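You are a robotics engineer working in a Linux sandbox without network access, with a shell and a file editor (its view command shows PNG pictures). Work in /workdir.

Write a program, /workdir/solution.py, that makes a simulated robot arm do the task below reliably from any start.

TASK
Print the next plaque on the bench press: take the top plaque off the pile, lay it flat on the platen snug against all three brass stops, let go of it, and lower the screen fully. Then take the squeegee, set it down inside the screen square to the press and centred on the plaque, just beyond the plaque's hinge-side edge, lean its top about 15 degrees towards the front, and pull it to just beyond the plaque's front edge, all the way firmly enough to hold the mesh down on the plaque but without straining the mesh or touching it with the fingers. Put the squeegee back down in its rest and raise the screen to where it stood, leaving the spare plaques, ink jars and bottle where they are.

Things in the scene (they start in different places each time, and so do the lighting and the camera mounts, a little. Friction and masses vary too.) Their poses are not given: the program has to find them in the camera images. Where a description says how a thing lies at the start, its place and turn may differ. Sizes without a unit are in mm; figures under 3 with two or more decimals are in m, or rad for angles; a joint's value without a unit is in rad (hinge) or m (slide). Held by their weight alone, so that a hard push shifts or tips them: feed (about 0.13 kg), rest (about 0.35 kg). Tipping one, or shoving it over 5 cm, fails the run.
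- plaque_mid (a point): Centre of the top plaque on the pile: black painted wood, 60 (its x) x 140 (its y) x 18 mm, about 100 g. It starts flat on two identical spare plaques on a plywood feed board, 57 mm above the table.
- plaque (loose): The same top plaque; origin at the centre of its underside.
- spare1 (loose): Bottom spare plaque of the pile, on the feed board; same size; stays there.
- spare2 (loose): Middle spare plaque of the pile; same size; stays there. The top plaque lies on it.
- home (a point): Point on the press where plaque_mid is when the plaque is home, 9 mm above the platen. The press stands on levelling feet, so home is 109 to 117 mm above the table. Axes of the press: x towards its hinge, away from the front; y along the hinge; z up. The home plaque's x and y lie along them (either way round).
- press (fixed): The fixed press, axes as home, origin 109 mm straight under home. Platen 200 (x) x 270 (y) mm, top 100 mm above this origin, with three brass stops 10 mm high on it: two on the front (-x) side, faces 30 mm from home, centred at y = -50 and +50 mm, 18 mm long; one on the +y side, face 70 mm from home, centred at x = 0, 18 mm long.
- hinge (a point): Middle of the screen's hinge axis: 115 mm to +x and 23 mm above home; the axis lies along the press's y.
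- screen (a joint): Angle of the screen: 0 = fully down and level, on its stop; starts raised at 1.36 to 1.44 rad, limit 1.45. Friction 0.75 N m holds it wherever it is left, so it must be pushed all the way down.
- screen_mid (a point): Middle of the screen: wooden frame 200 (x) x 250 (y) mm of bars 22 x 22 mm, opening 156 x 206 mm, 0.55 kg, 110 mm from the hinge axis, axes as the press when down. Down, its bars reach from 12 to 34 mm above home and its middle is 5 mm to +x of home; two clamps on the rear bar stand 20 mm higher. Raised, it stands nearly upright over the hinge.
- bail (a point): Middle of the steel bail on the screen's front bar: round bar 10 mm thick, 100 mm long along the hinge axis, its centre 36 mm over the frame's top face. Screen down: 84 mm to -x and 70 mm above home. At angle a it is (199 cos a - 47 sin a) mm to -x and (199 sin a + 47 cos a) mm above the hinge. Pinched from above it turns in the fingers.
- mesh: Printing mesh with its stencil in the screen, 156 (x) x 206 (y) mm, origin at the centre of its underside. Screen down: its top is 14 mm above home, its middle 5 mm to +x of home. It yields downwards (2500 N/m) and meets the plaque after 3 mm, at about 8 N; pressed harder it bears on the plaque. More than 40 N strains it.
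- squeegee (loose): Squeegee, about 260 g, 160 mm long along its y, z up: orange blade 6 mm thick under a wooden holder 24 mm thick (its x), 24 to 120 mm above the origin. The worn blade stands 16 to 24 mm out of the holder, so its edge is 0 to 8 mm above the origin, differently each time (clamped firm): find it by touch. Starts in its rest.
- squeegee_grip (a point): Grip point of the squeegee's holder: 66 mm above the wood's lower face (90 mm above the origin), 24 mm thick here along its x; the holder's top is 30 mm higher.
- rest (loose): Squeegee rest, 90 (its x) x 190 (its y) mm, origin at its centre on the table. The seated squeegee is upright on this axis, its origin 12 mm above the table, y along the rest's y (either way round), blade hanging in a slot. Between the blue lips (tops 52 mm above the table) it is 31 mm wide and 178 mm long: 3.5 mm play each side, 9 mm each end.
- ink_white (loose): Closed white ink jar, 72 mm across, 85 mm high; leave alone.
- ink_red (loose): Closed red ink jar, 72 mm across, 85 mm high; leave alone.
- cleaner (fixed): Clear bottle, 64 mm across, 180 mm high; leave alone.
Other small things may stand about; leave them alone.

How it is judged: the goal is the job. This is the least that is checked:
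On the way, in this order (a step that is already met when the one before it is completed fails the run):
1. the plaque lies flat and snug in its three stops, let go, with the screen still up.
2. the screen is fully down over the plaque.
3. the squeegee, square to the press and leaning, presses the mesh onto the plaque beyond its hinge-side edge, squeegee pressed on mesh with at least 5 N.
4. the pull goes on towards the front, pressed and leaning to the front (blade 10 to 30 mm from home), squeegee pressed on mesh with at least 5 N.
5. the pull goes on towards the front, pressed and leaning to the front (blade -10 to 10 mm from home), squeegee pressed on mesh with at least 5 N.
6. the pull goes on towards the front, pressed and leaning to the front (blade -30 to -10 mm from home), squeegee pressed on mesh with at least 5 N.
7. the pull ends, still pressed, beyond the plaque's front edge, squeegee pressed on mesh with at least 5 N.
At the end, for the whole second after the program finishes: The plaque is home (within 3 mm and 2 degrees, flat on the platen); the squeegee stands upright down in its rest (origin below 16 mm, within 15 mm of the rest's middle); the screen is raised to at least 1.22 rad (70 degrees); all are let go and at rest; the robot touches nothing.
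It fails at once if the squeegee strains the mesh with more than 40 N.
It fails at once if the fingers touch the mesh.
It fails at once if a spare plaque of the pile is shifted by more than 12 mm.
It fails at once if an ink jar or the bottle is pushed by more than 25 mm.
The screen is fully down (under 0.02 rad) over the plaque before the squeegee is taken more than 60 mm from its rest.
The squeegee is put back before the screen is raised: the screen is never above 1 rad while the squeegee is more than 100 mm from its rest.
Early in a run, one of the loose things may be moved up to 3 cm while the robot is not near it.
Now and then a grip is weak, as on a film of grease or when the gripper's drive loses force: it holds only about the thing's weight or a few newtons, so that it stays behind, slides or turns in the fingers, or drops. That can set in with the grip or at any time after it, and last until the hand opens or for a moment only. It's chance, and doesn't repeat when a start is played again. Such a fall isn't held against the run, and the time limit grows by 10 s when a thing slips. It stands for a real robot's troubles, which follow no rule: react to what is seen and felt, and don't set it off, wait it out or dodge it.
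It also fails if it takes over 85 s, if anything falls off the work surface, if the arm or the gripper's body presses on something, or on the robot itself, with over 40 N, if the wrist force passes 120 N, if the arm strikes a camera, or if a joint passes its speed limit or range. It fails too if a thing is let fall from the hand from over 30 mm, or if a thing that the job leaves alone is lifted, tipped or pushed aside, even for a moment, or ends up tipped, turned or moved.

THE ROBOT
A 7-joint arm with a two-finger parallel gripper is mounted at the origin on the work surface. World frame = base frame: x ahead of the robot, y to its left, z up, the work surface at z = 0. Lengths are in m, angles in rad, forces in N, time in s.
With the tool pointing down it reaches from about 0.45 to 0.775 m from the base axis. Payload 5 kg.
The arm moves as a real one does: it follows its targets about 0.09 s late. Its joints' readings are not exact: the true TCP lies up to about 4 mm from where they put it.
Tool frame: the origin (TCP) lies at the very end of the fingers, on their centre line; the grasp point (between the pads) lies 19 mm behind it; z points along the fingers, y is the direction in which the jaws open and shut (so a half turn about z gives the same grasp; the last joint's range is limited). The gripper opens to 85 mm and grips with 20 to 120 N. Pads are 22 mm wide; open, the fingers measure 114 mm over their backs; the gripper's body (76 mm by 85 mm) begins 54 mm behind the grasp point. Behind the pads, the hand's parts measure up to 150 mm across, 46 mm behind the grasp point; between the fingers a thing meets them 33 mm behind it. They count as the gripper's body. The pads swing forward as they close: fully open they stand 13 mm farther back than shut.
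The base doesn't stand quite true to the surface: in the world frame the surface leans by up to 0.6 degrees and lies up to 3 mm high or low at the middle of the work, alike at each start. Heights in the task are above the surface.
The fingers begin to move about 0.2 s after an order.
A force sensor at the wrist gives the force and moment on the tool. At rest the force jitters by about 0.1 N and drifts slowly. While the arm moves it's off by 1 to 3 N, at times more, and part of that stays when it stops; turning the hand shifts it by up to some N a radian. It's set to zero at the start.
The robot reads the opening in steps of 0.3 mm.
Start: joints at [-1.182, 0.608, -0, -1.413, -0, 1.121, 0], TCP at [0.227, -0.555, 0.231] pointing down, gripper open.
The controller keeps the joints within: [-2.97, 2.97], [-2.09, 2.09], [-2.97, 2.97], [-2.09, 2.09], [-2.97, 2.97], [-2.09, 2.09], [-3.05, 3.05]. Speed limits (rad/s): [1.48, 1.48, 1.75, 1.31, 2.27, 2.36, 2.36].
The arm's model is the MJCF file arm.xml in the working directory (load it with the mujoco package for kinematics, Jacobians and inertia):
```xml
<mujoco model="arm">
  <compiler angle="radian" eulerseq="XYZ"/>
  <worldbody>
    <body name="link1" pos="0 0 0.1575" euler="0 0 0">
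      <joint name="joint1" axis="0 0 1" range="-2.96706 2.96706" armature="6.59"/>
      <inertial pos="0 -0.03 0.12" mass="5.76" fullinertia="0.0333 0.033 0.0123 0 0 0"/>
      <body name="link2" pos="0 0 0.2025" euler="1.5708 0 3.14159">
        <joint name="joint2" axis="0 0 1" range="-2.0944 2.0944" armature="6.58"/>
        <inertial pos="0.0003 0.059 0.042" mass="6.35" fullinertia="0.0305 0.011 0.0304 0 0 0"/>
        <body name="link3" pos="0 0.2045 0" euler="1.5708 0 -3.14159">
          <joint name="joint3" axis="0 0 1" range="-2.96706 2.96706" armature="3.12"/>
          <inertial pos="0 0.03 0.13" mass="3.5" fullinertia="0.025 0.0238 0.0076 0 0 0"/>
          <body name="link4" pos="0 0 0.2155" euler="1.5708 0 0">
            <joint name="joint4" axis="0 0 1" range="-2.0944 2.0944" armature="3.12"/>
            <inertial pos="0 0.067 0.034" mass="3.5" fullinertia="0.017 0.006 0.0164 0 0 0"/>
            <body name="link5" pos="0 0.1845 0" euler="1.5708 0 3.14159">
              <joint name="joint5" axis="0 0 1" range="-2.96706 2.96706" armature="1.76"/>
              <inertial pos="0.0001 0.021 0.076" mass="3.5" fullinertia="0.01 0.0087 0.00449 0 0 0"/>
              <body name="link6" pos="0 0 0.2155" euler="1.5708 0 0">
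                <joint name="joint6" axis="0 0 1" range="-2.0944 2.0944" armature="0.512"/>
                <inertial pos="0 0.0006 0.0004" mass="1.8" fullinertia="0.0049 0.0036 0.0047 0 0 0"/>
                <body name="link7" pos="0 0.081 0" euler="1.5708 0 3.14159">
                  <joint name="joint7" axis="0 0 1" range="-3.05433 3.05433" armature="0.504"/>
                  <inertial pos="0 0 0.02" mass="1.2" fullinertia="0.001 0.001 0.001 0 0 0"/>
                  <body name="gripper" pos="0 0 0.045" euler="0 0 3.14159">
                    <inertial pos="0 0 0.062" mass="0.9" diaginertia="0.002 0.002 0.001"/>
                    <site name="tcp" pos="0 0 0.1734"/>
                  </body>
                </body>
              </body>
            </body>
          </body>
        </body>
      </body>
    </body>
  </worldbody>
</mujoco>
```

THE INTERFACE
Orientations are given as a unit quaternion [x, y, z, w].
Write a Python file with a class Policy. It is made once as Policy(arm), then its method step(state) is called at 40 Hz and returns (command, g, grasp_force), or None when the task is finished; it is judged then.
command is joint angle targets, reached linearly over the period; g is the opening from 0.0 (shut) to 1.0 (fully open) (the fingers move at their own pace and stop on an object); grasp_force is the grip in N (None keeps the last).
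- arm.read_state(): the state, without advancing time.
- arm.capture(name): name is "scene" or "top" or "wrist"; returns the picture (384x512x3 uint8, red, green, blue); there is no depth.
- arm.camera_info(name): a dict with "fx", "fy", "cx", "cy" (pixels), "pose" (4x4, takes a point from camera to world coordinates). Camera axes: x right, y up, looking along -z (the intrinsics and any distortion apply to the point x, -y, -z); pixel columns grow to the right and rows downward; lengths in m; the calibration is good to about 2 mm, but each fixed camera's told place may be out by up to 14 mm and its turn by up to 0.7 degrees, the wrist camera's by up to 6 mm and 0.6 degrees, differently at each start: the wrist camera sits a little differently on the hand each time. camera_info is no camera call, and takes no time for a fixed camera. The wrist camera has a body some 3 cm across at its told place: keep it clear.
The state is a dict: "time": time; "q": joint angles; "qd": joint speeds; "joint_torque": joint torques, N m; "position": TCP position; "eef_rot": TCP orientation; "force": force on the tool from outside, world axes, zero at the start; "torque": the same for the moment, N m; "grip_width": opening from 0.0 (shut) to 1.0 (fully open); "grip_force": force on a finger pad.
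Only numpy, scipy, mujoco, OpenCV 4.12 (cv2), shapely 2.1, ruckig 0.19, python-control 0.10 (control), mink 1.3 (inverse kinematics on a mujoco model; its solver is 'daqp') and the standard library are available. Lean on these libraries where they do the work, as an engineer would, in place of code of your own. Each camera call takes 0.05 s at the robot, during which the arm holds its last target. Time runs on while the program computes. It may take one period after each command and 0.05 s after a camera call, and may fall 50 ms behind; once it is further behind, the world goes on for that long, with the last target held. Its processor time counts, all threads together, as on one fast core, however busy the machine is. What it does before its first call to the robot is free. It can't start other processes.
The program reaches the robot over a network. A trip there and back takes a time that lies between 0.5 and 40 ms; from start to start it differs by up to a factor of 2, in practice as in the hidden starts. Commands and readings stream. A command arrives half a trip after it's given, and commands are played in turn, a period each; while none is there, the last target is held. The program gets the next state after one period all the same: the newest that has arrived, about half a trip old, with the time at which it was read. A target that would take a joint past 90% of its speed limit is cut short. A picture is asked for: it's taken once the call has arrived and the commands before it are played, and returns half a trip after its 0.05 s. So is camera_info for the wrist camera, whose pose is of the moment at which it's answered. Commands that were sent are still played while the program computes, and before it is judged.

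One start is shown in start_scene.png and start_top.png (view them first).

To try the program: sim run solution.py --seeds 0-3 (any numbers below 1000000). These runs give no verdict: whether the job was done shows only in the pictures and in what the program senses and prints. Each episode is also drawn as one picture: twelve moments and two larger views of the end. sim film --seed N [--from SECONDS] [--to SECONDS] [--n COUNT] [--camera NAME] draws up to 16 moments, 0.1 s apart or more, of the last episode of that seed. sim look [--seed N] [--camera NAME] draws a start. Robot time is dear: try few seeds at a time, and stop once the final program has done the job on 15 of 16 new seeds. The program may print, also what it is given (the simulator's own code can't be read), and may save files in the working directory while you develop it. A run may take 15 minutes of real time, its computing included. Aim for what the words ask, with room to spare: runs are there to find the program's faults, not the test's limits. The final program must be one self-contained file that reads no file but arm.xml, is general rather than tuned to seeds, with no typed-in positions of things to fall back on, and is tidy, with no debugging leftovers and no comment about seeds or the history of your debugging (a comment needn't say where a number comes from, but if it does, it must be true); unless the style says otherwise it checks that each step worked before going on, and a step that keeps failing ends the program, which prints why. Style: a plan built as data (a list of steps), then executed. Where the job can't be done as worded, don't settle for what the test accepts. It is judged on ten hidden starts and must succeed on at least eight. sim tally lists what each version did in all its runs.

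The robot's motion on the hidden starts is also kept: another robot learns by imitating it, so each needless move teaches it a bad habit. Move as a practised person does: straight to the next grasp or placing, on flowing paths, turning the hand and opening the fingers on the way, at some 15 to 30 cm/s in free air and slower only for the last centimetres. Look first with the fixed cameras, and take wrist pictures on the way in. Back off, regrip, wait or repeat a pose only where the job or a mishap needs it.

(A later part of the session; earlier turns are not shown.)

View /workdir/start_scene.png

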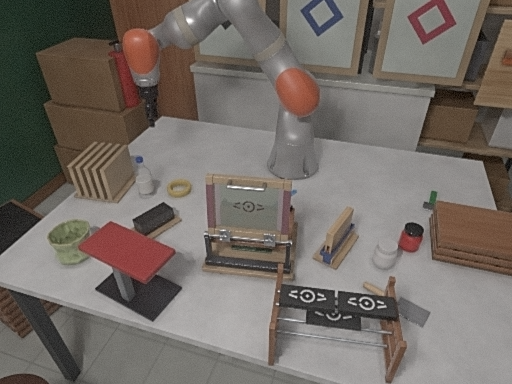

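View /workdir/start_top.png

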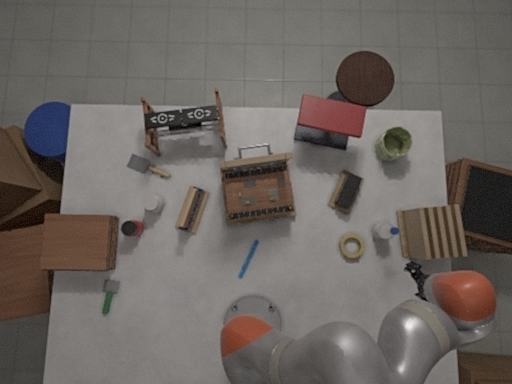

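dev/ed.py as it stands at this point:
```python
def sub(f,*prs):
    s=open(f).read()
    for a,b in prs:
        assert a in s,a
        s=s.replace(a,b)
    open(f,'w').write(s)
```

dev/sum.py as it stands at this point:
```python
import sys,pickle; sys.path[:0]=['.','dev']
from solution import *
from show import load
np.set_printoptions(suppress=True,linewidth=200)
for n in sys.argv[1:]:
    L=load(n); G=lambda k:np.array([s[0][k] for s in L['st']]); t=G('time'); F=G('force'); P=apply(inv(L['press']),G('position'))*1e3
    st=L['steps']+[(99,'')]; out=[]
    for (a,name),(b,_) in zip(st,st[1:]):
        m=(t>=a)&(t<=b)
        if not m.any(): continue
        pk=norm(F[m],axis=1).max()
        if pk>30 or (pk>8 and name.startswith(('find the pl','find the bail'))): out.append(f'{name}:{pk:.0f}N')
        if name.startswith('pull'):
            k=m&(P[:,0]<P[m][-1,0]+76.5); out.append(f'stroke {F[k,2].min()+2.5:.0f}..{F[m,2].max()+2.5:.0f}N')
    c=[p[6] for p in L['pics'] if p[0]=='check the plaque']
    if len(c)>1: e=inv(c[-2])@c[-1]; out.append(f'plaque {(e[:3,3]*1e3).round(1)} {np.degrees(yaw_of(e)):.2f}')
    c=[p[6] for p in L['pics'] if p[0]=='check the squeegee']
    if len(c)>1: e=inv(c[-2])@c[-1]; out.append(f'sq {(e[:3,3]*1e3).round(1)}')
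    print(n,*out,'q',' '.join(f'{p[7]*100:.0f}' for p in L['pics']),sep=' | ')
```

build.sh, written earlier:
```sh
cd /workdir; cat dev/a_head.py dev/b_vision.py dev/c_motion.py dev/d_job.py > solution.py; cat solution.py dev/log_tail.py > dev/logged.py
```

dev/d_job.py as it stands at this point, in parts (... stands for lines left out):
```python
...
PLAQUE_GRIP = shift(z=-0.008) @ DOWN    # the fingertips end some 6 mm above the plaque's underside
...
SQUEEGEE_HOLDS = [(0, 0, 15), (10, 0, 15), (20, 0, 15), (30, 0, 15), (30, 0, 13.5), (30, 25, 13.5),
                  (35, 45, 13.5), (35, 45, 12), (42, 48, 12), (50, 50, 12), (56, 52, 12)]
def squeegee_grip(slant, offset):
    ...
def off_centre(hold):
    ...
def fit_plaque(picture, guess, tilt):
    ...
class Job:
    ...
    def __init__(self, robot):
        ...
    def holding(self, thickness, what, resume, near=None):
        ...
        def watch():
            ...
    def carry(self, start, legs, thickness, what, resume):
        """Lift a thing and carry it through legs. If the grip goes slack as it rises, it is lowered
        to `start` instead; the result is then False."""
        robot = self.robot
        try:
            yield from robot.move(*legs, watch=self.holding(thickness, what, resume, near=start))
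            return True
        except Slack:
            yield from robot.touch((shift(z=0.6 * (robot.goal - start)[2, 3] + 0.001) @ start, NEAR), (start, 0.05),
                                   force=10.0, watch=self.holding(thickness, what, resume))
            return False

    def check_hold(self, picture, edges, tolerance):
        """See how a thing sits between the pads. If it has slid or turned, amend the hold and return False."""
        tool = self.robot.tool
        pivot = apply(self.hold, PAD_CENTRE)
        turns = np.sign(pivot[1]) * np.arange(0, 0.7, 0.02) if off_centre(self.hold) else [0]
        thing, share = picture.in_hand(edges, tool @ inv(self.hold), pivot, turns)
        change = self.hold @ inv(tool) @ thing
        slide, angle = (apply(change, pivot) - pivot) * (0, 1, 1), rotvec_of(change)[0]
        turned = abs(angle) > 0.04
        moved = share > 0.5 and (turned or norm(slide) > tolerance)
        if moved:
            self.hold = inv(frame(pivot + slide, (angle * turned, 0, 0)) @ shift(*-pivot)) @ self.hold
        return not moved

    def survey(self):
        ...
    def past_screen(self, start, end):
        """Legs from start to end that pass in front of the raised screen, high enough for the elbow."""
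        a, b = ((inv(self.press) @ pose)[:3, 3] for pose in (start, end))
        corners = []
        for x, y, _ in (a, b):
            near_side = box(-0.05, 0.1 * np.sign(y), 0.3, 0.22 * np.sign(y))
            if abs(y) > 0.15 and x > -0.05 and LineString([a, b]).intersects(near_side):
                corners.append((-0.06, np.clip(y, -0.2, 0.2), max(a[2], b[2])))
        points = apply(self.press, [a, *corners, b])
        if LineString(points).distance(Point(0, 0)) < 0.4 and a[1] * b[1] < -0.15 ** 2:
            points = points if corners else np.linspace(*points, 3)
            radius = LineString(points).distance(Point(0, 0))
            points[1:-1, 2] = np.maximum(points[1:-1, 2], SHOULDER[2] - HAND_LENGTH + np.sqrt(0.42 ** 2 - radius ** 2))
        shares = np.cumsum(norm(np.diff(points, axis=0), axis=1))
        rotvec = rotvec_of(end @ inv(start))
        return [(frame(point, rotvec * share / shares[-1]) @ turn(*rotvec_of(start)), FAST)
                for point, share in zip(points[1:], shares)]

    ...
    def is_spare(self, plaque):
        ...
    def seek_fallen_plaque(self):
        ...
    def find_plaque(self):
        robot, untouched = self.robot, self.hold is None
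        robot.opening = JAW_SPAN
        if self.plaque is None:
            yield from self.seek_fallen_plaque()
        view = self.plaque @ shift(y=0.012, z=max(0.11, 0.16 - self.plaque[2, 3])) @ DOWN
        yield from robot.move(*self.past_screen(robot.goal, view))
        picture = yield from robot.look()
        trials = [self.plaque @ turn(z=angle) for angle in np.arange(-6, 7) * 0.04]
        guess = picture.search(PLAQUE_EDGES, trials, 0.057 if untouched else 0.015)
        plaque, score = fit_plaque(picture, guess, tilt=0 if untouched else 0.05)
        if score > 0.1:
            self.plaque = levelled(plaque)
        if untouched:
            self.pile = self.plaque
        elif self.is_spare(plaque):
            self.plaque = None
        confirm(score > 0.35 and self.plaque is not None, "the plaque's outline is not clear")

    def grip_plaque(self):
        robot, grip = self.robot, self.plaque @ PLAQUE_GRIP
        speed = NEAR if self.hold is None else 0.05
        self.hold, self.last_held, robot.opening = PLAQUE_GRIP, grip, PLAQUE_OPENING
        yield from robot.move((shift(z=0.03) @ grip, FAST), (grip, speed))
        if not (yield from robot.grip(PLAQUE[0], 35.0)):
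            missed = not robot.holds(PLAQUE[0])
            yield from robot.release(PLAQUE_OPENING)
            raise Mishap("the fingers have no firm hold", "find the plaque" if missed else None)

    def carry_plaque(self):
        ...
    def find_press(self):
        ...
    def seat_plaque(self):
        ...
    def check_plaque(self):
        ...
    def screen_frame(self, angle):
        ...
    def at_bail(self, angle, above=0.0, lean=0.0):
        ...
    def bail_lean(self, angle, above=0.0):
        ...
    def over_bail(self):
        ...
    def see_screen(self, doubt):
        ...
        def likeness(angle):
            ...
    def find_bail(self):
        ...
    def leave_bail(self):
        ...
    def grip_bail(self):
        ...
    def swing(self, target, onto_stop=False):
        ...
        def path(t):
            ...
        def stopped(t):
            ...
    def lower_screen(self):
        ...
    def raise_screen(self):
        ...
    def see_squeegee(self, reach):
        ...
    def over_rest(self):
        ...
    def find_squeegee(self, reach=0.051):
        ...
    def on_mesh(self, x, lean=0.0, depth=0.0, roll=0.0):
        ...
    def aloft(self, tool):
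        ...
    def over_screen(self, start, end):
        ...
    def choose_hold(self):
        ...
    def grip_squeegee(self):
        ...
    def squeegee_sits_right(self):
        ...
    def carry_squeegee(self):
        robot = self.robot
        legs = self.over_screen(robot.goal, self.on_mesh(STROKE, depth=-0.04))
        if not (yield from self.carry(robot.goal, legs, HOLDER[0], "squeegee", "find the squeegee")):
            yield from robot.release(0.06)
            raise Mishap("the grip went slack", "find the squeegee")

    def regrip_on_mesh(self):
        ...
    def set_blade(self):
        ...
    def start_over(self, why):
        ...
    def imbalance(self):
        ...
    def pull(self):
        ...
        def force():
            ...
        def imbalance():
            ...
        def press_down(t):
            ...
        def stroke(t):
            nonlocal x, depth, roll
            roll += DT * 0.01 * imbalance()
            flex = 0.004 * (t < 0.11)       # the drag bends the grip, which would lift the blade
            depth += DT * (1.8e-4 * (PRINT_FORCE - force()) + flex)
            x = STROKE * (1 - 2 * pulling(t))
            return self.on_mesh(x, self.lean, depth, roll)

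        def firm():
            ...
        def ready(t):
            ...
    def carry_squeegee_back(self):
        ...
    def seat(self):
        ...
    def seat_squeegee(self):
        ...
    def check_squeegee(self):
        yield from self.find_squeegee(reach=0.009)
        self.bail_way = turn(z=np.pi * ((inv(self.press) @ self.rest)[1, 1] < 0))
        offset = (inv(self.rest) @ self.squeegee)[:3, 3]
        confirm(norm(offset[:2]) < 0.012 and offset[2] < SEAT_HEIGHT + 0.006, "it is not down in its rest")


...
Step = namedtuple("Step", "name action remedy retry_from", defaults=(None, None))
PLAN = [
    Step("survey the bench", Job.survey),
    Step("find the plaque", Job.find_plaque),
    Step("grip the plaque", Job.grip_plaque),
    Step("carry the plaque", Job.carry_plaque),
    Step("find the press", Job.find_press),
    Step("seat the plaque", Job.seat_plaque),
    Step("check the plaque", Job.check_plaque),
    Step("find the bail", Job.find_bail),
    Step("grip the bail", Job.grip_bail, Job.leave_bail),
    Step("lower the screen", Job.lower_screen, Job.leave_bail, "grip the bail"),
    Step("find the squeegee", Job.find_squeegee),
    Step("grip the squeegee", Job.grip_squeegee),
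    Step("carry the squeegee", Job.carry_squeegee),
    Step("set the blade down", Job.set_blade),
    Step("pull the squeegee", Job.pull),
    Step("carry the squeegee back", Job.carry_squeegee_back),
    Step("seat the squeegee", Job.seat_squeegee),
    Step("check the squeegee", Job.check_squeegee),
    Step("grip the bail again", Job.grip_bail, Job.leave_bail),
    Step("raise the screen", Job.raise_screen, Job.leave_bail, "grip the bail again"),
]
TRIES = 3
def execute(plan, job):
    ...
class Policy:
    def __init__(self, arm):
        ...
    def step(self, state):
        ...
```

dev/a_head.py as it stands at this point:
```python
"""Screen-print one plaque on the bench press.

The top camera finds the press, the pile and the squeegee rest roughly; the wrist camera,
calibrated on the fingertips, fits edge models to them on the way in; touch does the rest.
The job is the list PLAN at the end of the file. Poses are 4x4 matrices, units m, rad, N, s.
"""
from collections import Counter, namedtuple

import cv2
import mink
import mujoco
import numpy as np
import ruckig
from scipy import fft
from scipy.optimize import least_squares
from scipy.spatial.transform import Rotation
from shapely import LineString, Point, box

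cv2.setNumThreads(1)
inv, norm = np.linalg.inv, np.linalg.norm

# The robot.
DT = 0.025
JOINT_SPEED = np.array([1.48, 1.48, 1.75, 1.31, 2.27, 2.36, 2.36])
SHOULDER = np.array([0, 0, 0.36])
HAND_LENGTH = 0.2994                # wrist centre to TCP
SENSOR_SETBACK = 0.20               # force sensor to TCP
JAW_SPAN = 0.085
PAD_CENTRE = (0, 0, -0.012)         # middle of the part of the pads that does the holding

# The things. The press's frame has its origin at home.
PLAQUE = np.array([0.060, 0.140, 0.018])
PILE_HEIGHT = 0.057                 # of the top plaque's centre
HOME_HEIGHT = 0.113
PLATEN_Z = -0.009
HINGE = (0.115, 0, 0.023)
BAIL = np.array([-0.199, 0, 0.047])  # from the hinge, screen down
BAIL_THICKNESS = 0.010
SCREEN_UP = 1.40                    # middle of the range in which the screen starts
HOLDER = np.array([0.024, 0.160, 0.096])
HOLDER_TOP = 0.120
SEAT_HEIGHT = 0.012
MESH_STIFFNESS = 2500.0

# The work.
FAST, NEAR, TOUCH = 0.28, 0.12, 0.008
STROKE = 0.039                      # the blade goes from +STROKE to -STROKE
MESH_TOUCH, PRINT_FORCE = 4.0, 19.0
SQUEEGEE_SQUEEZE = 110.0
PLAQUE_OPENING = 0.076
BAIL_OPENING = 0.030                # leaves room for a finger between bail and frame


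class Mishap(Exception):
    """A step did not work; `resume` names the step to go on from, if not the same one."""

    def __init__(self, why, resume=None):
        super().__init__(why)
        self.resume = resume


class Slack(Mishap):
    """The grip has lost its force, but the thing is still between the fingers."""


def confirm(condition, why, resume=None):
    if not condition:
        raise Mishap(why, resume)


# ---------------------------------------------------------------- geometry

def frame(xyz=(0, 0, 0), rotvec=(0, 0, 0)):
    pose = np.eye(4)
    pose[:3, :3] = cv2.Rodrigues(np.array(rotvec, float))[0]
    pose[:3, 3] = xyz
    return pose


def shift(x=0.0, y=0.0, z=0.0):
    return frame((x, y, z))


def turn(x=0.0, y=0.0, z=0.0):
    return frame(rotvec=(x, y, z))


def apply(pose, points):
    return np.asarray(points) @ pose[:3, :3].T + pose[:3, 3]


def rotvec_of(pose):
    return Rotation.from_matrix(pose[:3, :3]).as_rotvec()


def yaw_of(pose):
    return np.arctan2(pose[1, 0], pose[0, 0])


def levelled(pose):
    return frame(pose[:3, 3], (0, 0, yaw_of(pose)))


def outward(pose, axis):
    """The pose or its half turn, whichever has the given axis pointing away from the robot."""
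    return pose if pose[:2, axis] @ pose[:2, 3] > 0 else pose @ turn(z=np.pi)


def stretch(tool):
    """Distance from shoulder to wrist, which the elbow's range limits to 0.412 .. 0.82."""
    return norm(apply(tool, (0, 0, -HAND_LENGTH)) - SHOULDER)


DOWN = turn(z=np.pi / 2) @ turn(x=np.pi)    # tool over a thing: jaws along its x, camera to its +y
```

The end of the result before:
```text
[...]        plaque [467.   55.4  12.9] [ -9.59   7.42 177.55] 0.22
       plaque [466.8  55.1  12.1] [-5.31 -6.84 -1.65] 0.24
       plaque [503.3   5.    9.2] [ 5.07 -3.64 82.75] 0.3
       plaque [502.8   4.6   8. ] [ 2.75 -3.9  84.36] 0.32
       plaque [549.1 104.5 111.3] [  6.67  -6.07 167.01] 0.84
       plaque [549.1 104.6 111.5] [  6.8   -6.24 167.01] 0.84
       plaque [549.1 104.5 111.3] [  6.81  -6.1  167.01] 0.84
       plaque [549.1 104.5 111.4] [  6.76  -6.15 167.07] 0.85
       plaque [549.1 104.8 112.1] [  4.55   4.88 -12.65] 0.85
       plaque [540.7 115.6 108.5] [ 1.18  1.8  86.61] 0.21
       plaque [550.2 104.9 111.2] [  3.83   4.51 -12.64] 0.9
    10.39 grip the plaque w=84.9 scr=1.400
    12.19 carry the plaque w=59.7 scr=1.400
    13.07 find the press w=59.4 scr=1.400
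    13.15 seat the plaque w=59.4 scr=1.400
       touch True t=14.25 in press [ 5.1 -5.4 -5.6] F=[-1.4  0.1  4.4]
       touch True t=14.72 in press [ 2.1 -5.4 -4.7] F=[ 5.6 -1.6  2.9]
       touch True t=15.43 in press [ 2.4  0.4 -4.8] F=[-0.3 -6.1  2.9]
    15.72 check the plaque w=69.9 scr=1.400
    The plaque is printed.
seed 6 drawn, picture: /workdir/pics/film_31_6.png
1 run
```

```bash
cd /workdir; python - <<'E'
import sys; sys.path.insert(0,'dev')
from ed import sub
sub('dev/d_job.py',("""    def grip_plaque(self):
        robot, grip = self.robot, self.plaque @ PLAQUE_GRIP
        speed = NEAR if self.hold is None else 0.05
        self.hold, self.last_held, robot.opening = PLAQUE_GRIP, grip, PLAQUE_OPENING
        yield from robot.move((shift(z=0.03) @ grip, FAST), (grip, speed))
""",'''    def hold_for_fallen_plaque(self):
        """The hold nearest the plaque's middle at which the hand stays clear of the platen's rim."""
        for offset in (0, -0.025, 0.025, -0.05, 0.05):
            hold = shift(y=offset) @ PLAQUE_GRIP
            hand = MultiPoint(apply(inv(self.press) @ self.plaque @ hold, HAND_OUTLINE)).convex_hull
            if self.plaque[2, 3] > 0.09 or not hand.intersects(box(-0.1, -0.135, 0.1, 0.135)):
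                return hold
        raise Mishap("it lies too close beside the press for the hand")

    def grip_plaque(self):
        robot, fallen = self.robot, norm((self.plaque - self.pile)[:3, 3]) > 0.02
        self.hold = self.hold_for_fallen_plaque() if fallen else PLAQUE_GRIP
        self.last_held = grip = self.plaque @ self.hold
        robot.opening = PLAQUE_OPENING
        yield from robot.move((shift(z=0.03) @ grip, NEAR if fallen else FAST), (grip, 0.05 if fallen else NEAR))
'''),("""            self.hold = inv(frame(pivot""","""            self.hold = inv(frame(pivot"""))
sub('dev/a_head.py',("LineString, Point","LineString, MultiPoint, Point"),("PAD_CENTRE","HAND_OUTLINE = [(i * x, j * y, 0) for x, y in ((0.02, 0.075), (0.04, 0.045)) for i in (-1, 1) for j in (-1, 1)]\nPAD_CENTRE"))
E
cat > dev/go.sh <<'E'
cd /workdir; sh dev/build.sh; sim run ${2:-dev/logged.py} --seeds $1 > data/out_$1.txt
grep -e '^seed.*:.* s' -e peaks -e 'log data' -e Trying -e Stopped -e printed\\. -e Error -e File -e ' hold ' data/out_$1.txt | sed 's/peaks.*limit)://'
python dev/sum.py $(grep -o 'logs/[0-9a-f_]*' data/out_$1.txt | cut -d/ -f2)
E
sh dev/go.sh 100-105
```

```text
seed 100: ran (43.76 s, 0.47 s of it while the program computed)
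   {'wrist_N': 29.87, 'joint_speed': 0.77}
    log data/logs/21_35.pkl
    26.77 pull the squeegee w=22.5 scr=0.000 hold [ 0.   7.5 92. ] [30.  0. -0.] lean 15.0 blade -2.3
    The plaque is printed.
seed 101: ran (39.62 s, 0.39 s of it while the program computed)
   {'wrist_N': 19.76, 'joint_speed': 0.74}
    log data/logs/19_51.pkl
    23.51 pull the squeegee w=22.2 scr=0.000 hold [ 0. -0. 90.] [0. 0. 0.] lean 15.0 blade -2.1
    The plaque is printed.
seed 102: ran (40.37 s, 0.37 s of it while the program computed)
   {'wrist_N': 22.87, 'joint_speed': 0.73}
    log data/logs/20_c1.pkl
    23.97 pull the squeegee w=22.2 scr=0.000 hold [ 0. -0. 90.] [0. 0. 0.] lean 15.0 blade -0.1
    The plaque is printed.
seed 103: ran (43.04 s, 0.49 s of it while the program computed)
   {'wrist_N': 22.96, 'joint_speed': 0.74}
    log data/logs/18_34.pkl
    26.94 pull the squeegee w=22.2 scr=0.000 hold [ 0. -0. 90.] [0. 0. 0.] lean 15.0 blade 2.9
    The plaque is printed.
seed 104: ran (42.93 s, 0.41 s of it while the program computed)
   {'wrist_N': 27.12, 'joint_speed': 0.76}
    log data/logs/22_4b.pkl
    26.18 pull the squeegee w=22.2 scr=0.000 hold [ 0.   5.1 90.9] [20.  0.  0.] lean 15.0 blade -4.1
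    The plaque is printed.
seed 105: ran (39.85 s, 0.36 s of it while the program computed)
   {'wrist_N': 24.71, 'joint_speed': 0.74}
    log data/logs/23_e7.pkl
    23.89 pull the squeegee w=22.2 scr=0.000 hold [ 0. -0. 90.] [0. 0. 0.] lean 15.0 blade -3.3
    The plaque is printed.
21_35 | lower the screen:37N | stroke 20..22N | grip the bail again:34N | plaque [0.  1.2 1.2] 0.17 | sq [ 0.2 -0.1 12.7] | q | 100 100 69 90 90 96 100 100 94 96 100 100 100 98 99
19_51 | grip the plaque:31N | stroke 12..20N | plaque [ 0.2 -1.2  1.4] -0.02 | sq [-0.3  0.8 15.4] | q | 97 94 91 97 100 78 100 100 94 87 99 100 100 90 100
20_c1 | grip the plaque:30N | stroke 13..21N | plaque [-0.1 -1.5  2.1] 0.03 | sq [-0.1 -0.2 13.1] | q | 96 81 92 100 100 76 100 99 98 83 97 100 100 91 100
18_34 | grip the plaque:32N | stroke 15..21N | plaque [0.2 1.1 1. ] 0.11 | sq [-0.   0.6 14.1] | q | 96 75 94 100 100 74 100 99 89 94 100 100 100 99 83
22_4b | grip the plaque:33N | lower the screen:34N | stroke 18..22N | plaque [0.2 0.4 0.2] 0.10 | sq [ 0.1  0.3 13.9] | q | 99 95 88 100 97 84 100 100 91 94 100 100 100 78 99
23_e7 | lower the screen:31N | stroke 14..21N | plaque [ 0.2 -1.1  0.9] -0.22 | sq [-0.2 -0.1 14. ] | q | 100 100 92 100 100 92 100 100 97 99 99 100 100 97 99
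```

```bash
cd /workdir; python dev/show.py 19; grep drawn data/out_100-105.txt; sim film --seed 100 --from 25.5 --to 30.5 --n 6 --camera wrist; cp pics/film_*_100.png pics/f.png; cp $(ls -t pics/part* | head -1) pics/p.png
```

View /workdir/pics/m.png

View /workdir/pics/f.png

View /workdir/pics/p.png

```text
seed 100 drawn, picture: /workdir/pics/film_37_100.png
seed 101 drawn, picture: /workdir/pics/film_37_101.png
seed 102 drawn, picture: /workdir/pics/film_37_102.png
seed 103 drawn, picture: /workdir/pics/film_37_103.png
seed 104 drawn, picture: /workdir/pics/film_37_104.png
seed 105 drawn, picture: /workdir/pics/film_37_105.png
picture: /workdir/pics/part_1_100.png
```

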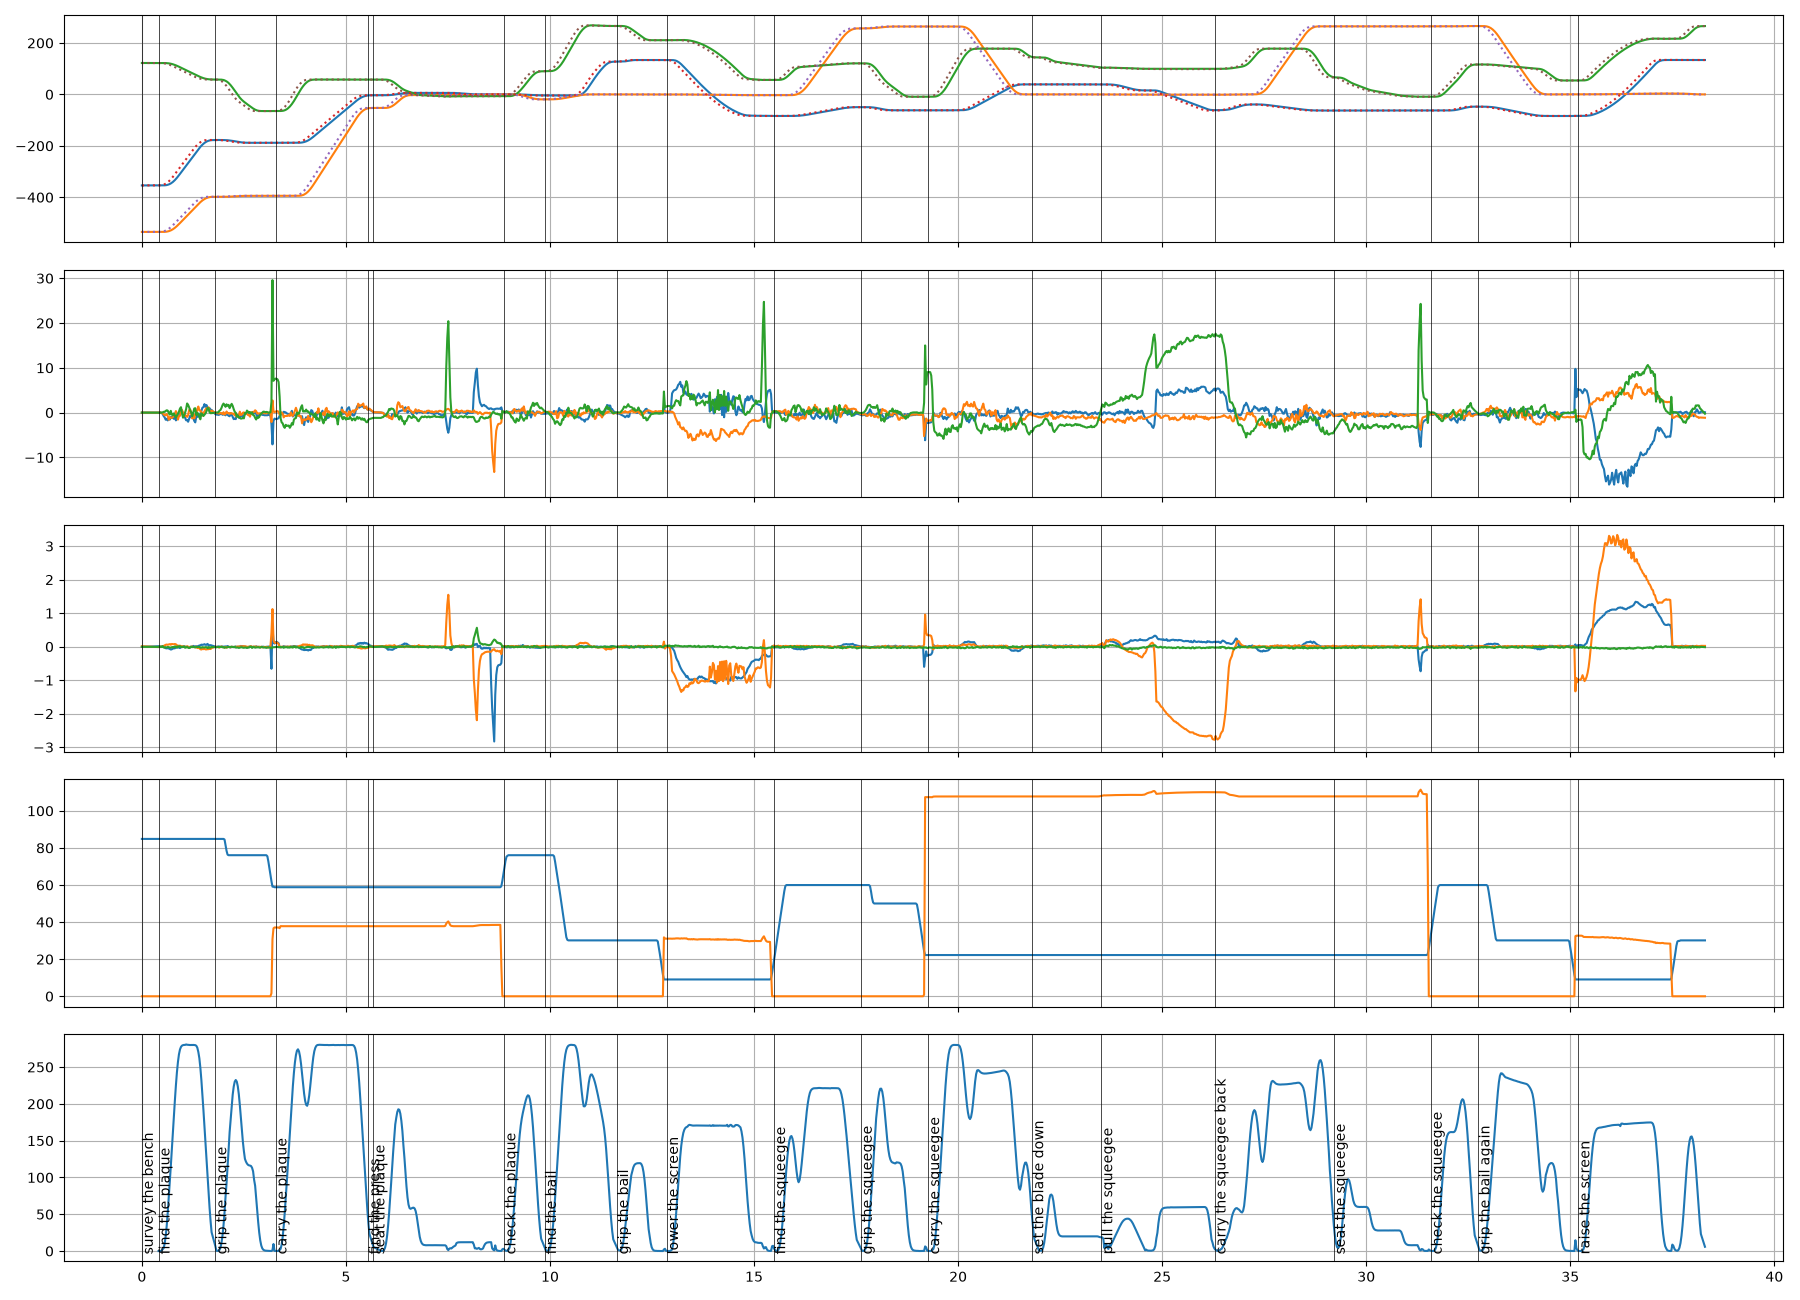

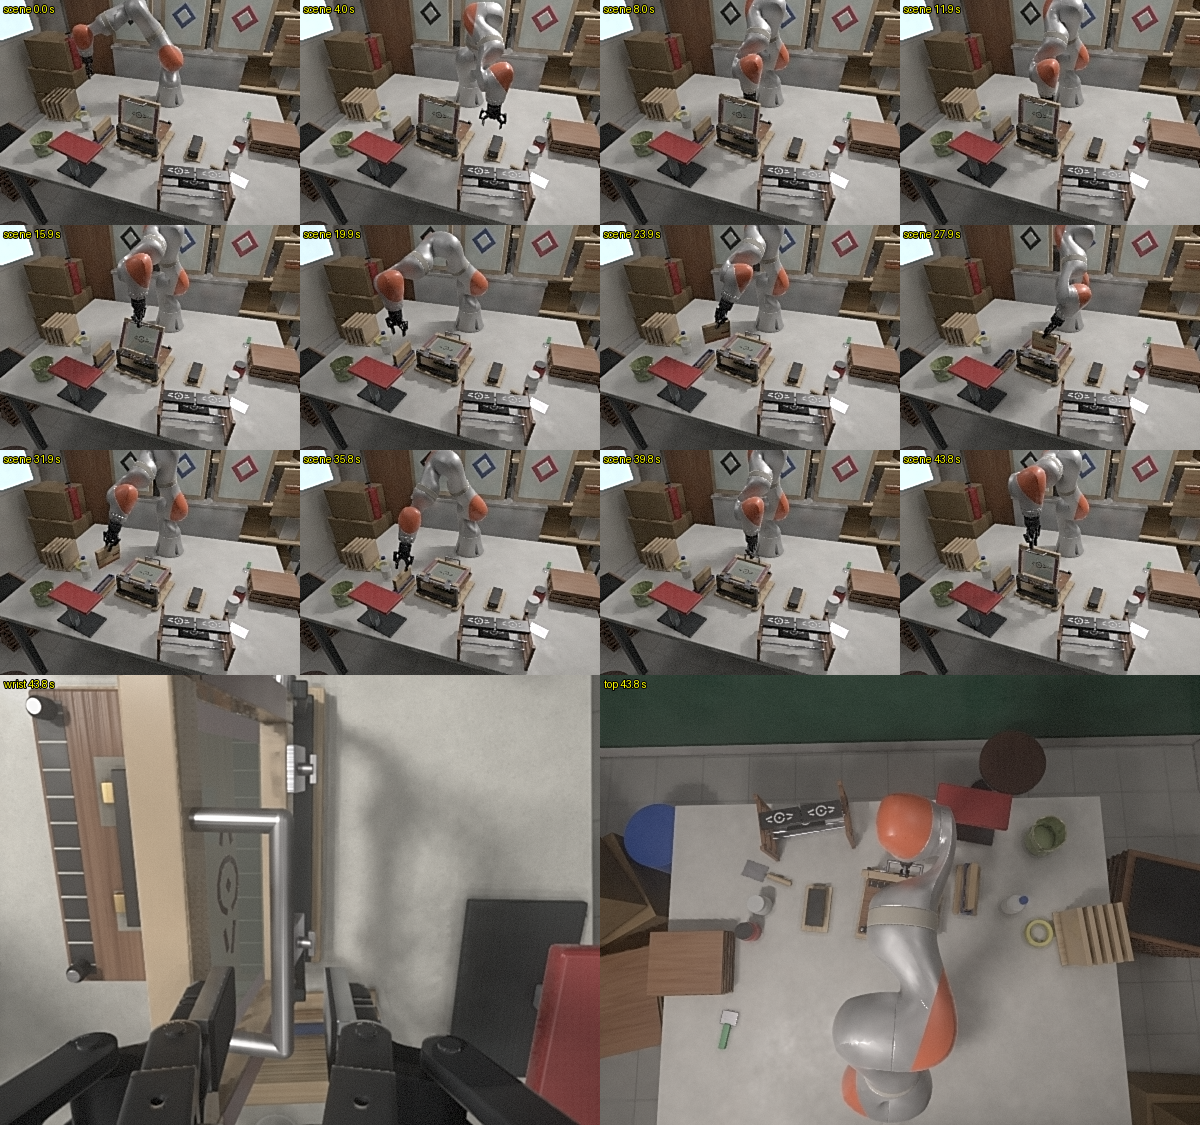

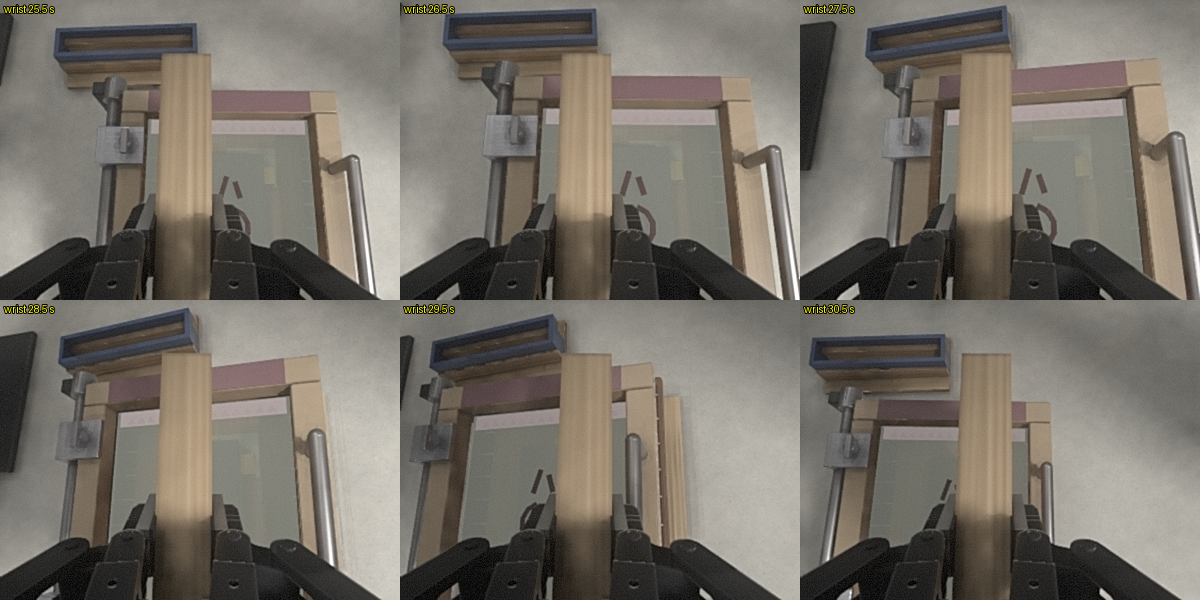

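```bash
cd /workdir; python - <<'E'
import sys; sys.path.insert(0,'dev')
from ed import sub
sub('dev/a_head.py',("STROKE = 0.039","STROKE = 0.041"),("4.0, 19.0","4.0, 20.0"))
sub('dev/d_job.py',("""        except Slack:
""","""        except Slack:
            if not robot.slack:     # it has come back while the arm was braking
                onward = list(dropwhile(lambda leg: leg[0][2, 3] < robot.goal[2, 3] - 0.002, legs))
                return (yield from self.carry(start, onward, thickness, what, resume))
"""),("self.on_mesh(STROKE, depth=-0.04))","self.on_mesh(STROKE, depth=-0.04 if off_centre(self.hold) else -0.028))"),
("np.diff(points, axis=0), axis=1))","np.diff(points, axis=0), axis=1) + 1e-6)"),("max(0.11, 0.16 -","max(0.115, 0.16 -"),("flex = 0.004","flex = 0.005"),
("""        confirm(norm(offset[:2]) < 0.012 and offset[2] < SEAT_HEIGHT + 0.006, "it is not down in its rest")
""","""        if norm(offset[:2]) > 0.012 or offset[2] > SEAT_HEIGHT + 0.007:
            yield from self.grip_squeegee()
            yield from self.robot.move((shift(z=0.05) @ self.robot.goal, NEAR))
            raise Mishap("it is not down in its rest", "seat the squeegee")
"""))
sub('dev/a_head.py',("namedtuple\n","namedtuple\nfrom itertools import dropwhile\n"))
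E
sed -i 's|> dev/logged.py|\| sed "s/^        self.screen = angles\\[scores.argmax()\\]/&; print(\\"   screen\\", self.screen.round(3), scores.max().round(2), scores[abs(angles-self.screen)>.03].max().round(2))/" > dev/logged.py|' dev/build.sh; sh dev/build.sh; grep -n '"   screen' dev/logged.py
cat > dev/inj_tail.py <<'E'

_Q=Policy
class Policy(_Q):
    n=Counter()
    def step(self,st):
        s=CUR.get('step'); j=CUR.get('job'); n=self.n; g=None
        if s=='lower the screen' and (j.screen<.8 or n[s]) and n[s]<10: n[s]+=1; g=.3
        if s=='raise the screen' and n[s]<20: n[s]+=1; g=.35; st=dict(st,grip_width=.11,grip_force=30.)
        if s in LOOSE and n[s]<99:
            n[s]+=1
            if LOOSE[s]<=n[s]<LOOSE[s]+(8 if 'pull' in s else 2): g=.29
        c=_Q.step(self,st)
        return (c[0],g,c[2]) if c and g else c
E
(cat dev/logged.py dev/inj_tail.py; echo "LOOSE={'carry the squeegee':50,'pull the squeegee':70,'carry the squeegee back':70}") > dev/inj.py; sim run dev/inj.py --seeds 7 | grep -v '  fit n=\(64\|356\|196\)'
```

```text
seed 7: stopped at 0.00 s: the program stopped with an error, or used up its computing time (0.0 s)
  peaks (forces smoothed over 0.04 s; joint_speed as a share of its limit): {'wrist_N': 0.0, 'joint_speed': 0.0}
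  printed:
    Traceback (most recent call last):
      File "/workdir/dev/inj.py", line 2, in <module>
        _Q=Policy
           ^^^^^^
    NameError: name 'Policy' is not defined
1 run
sed: -e expression #1, char 58: unknown option to 's'
```

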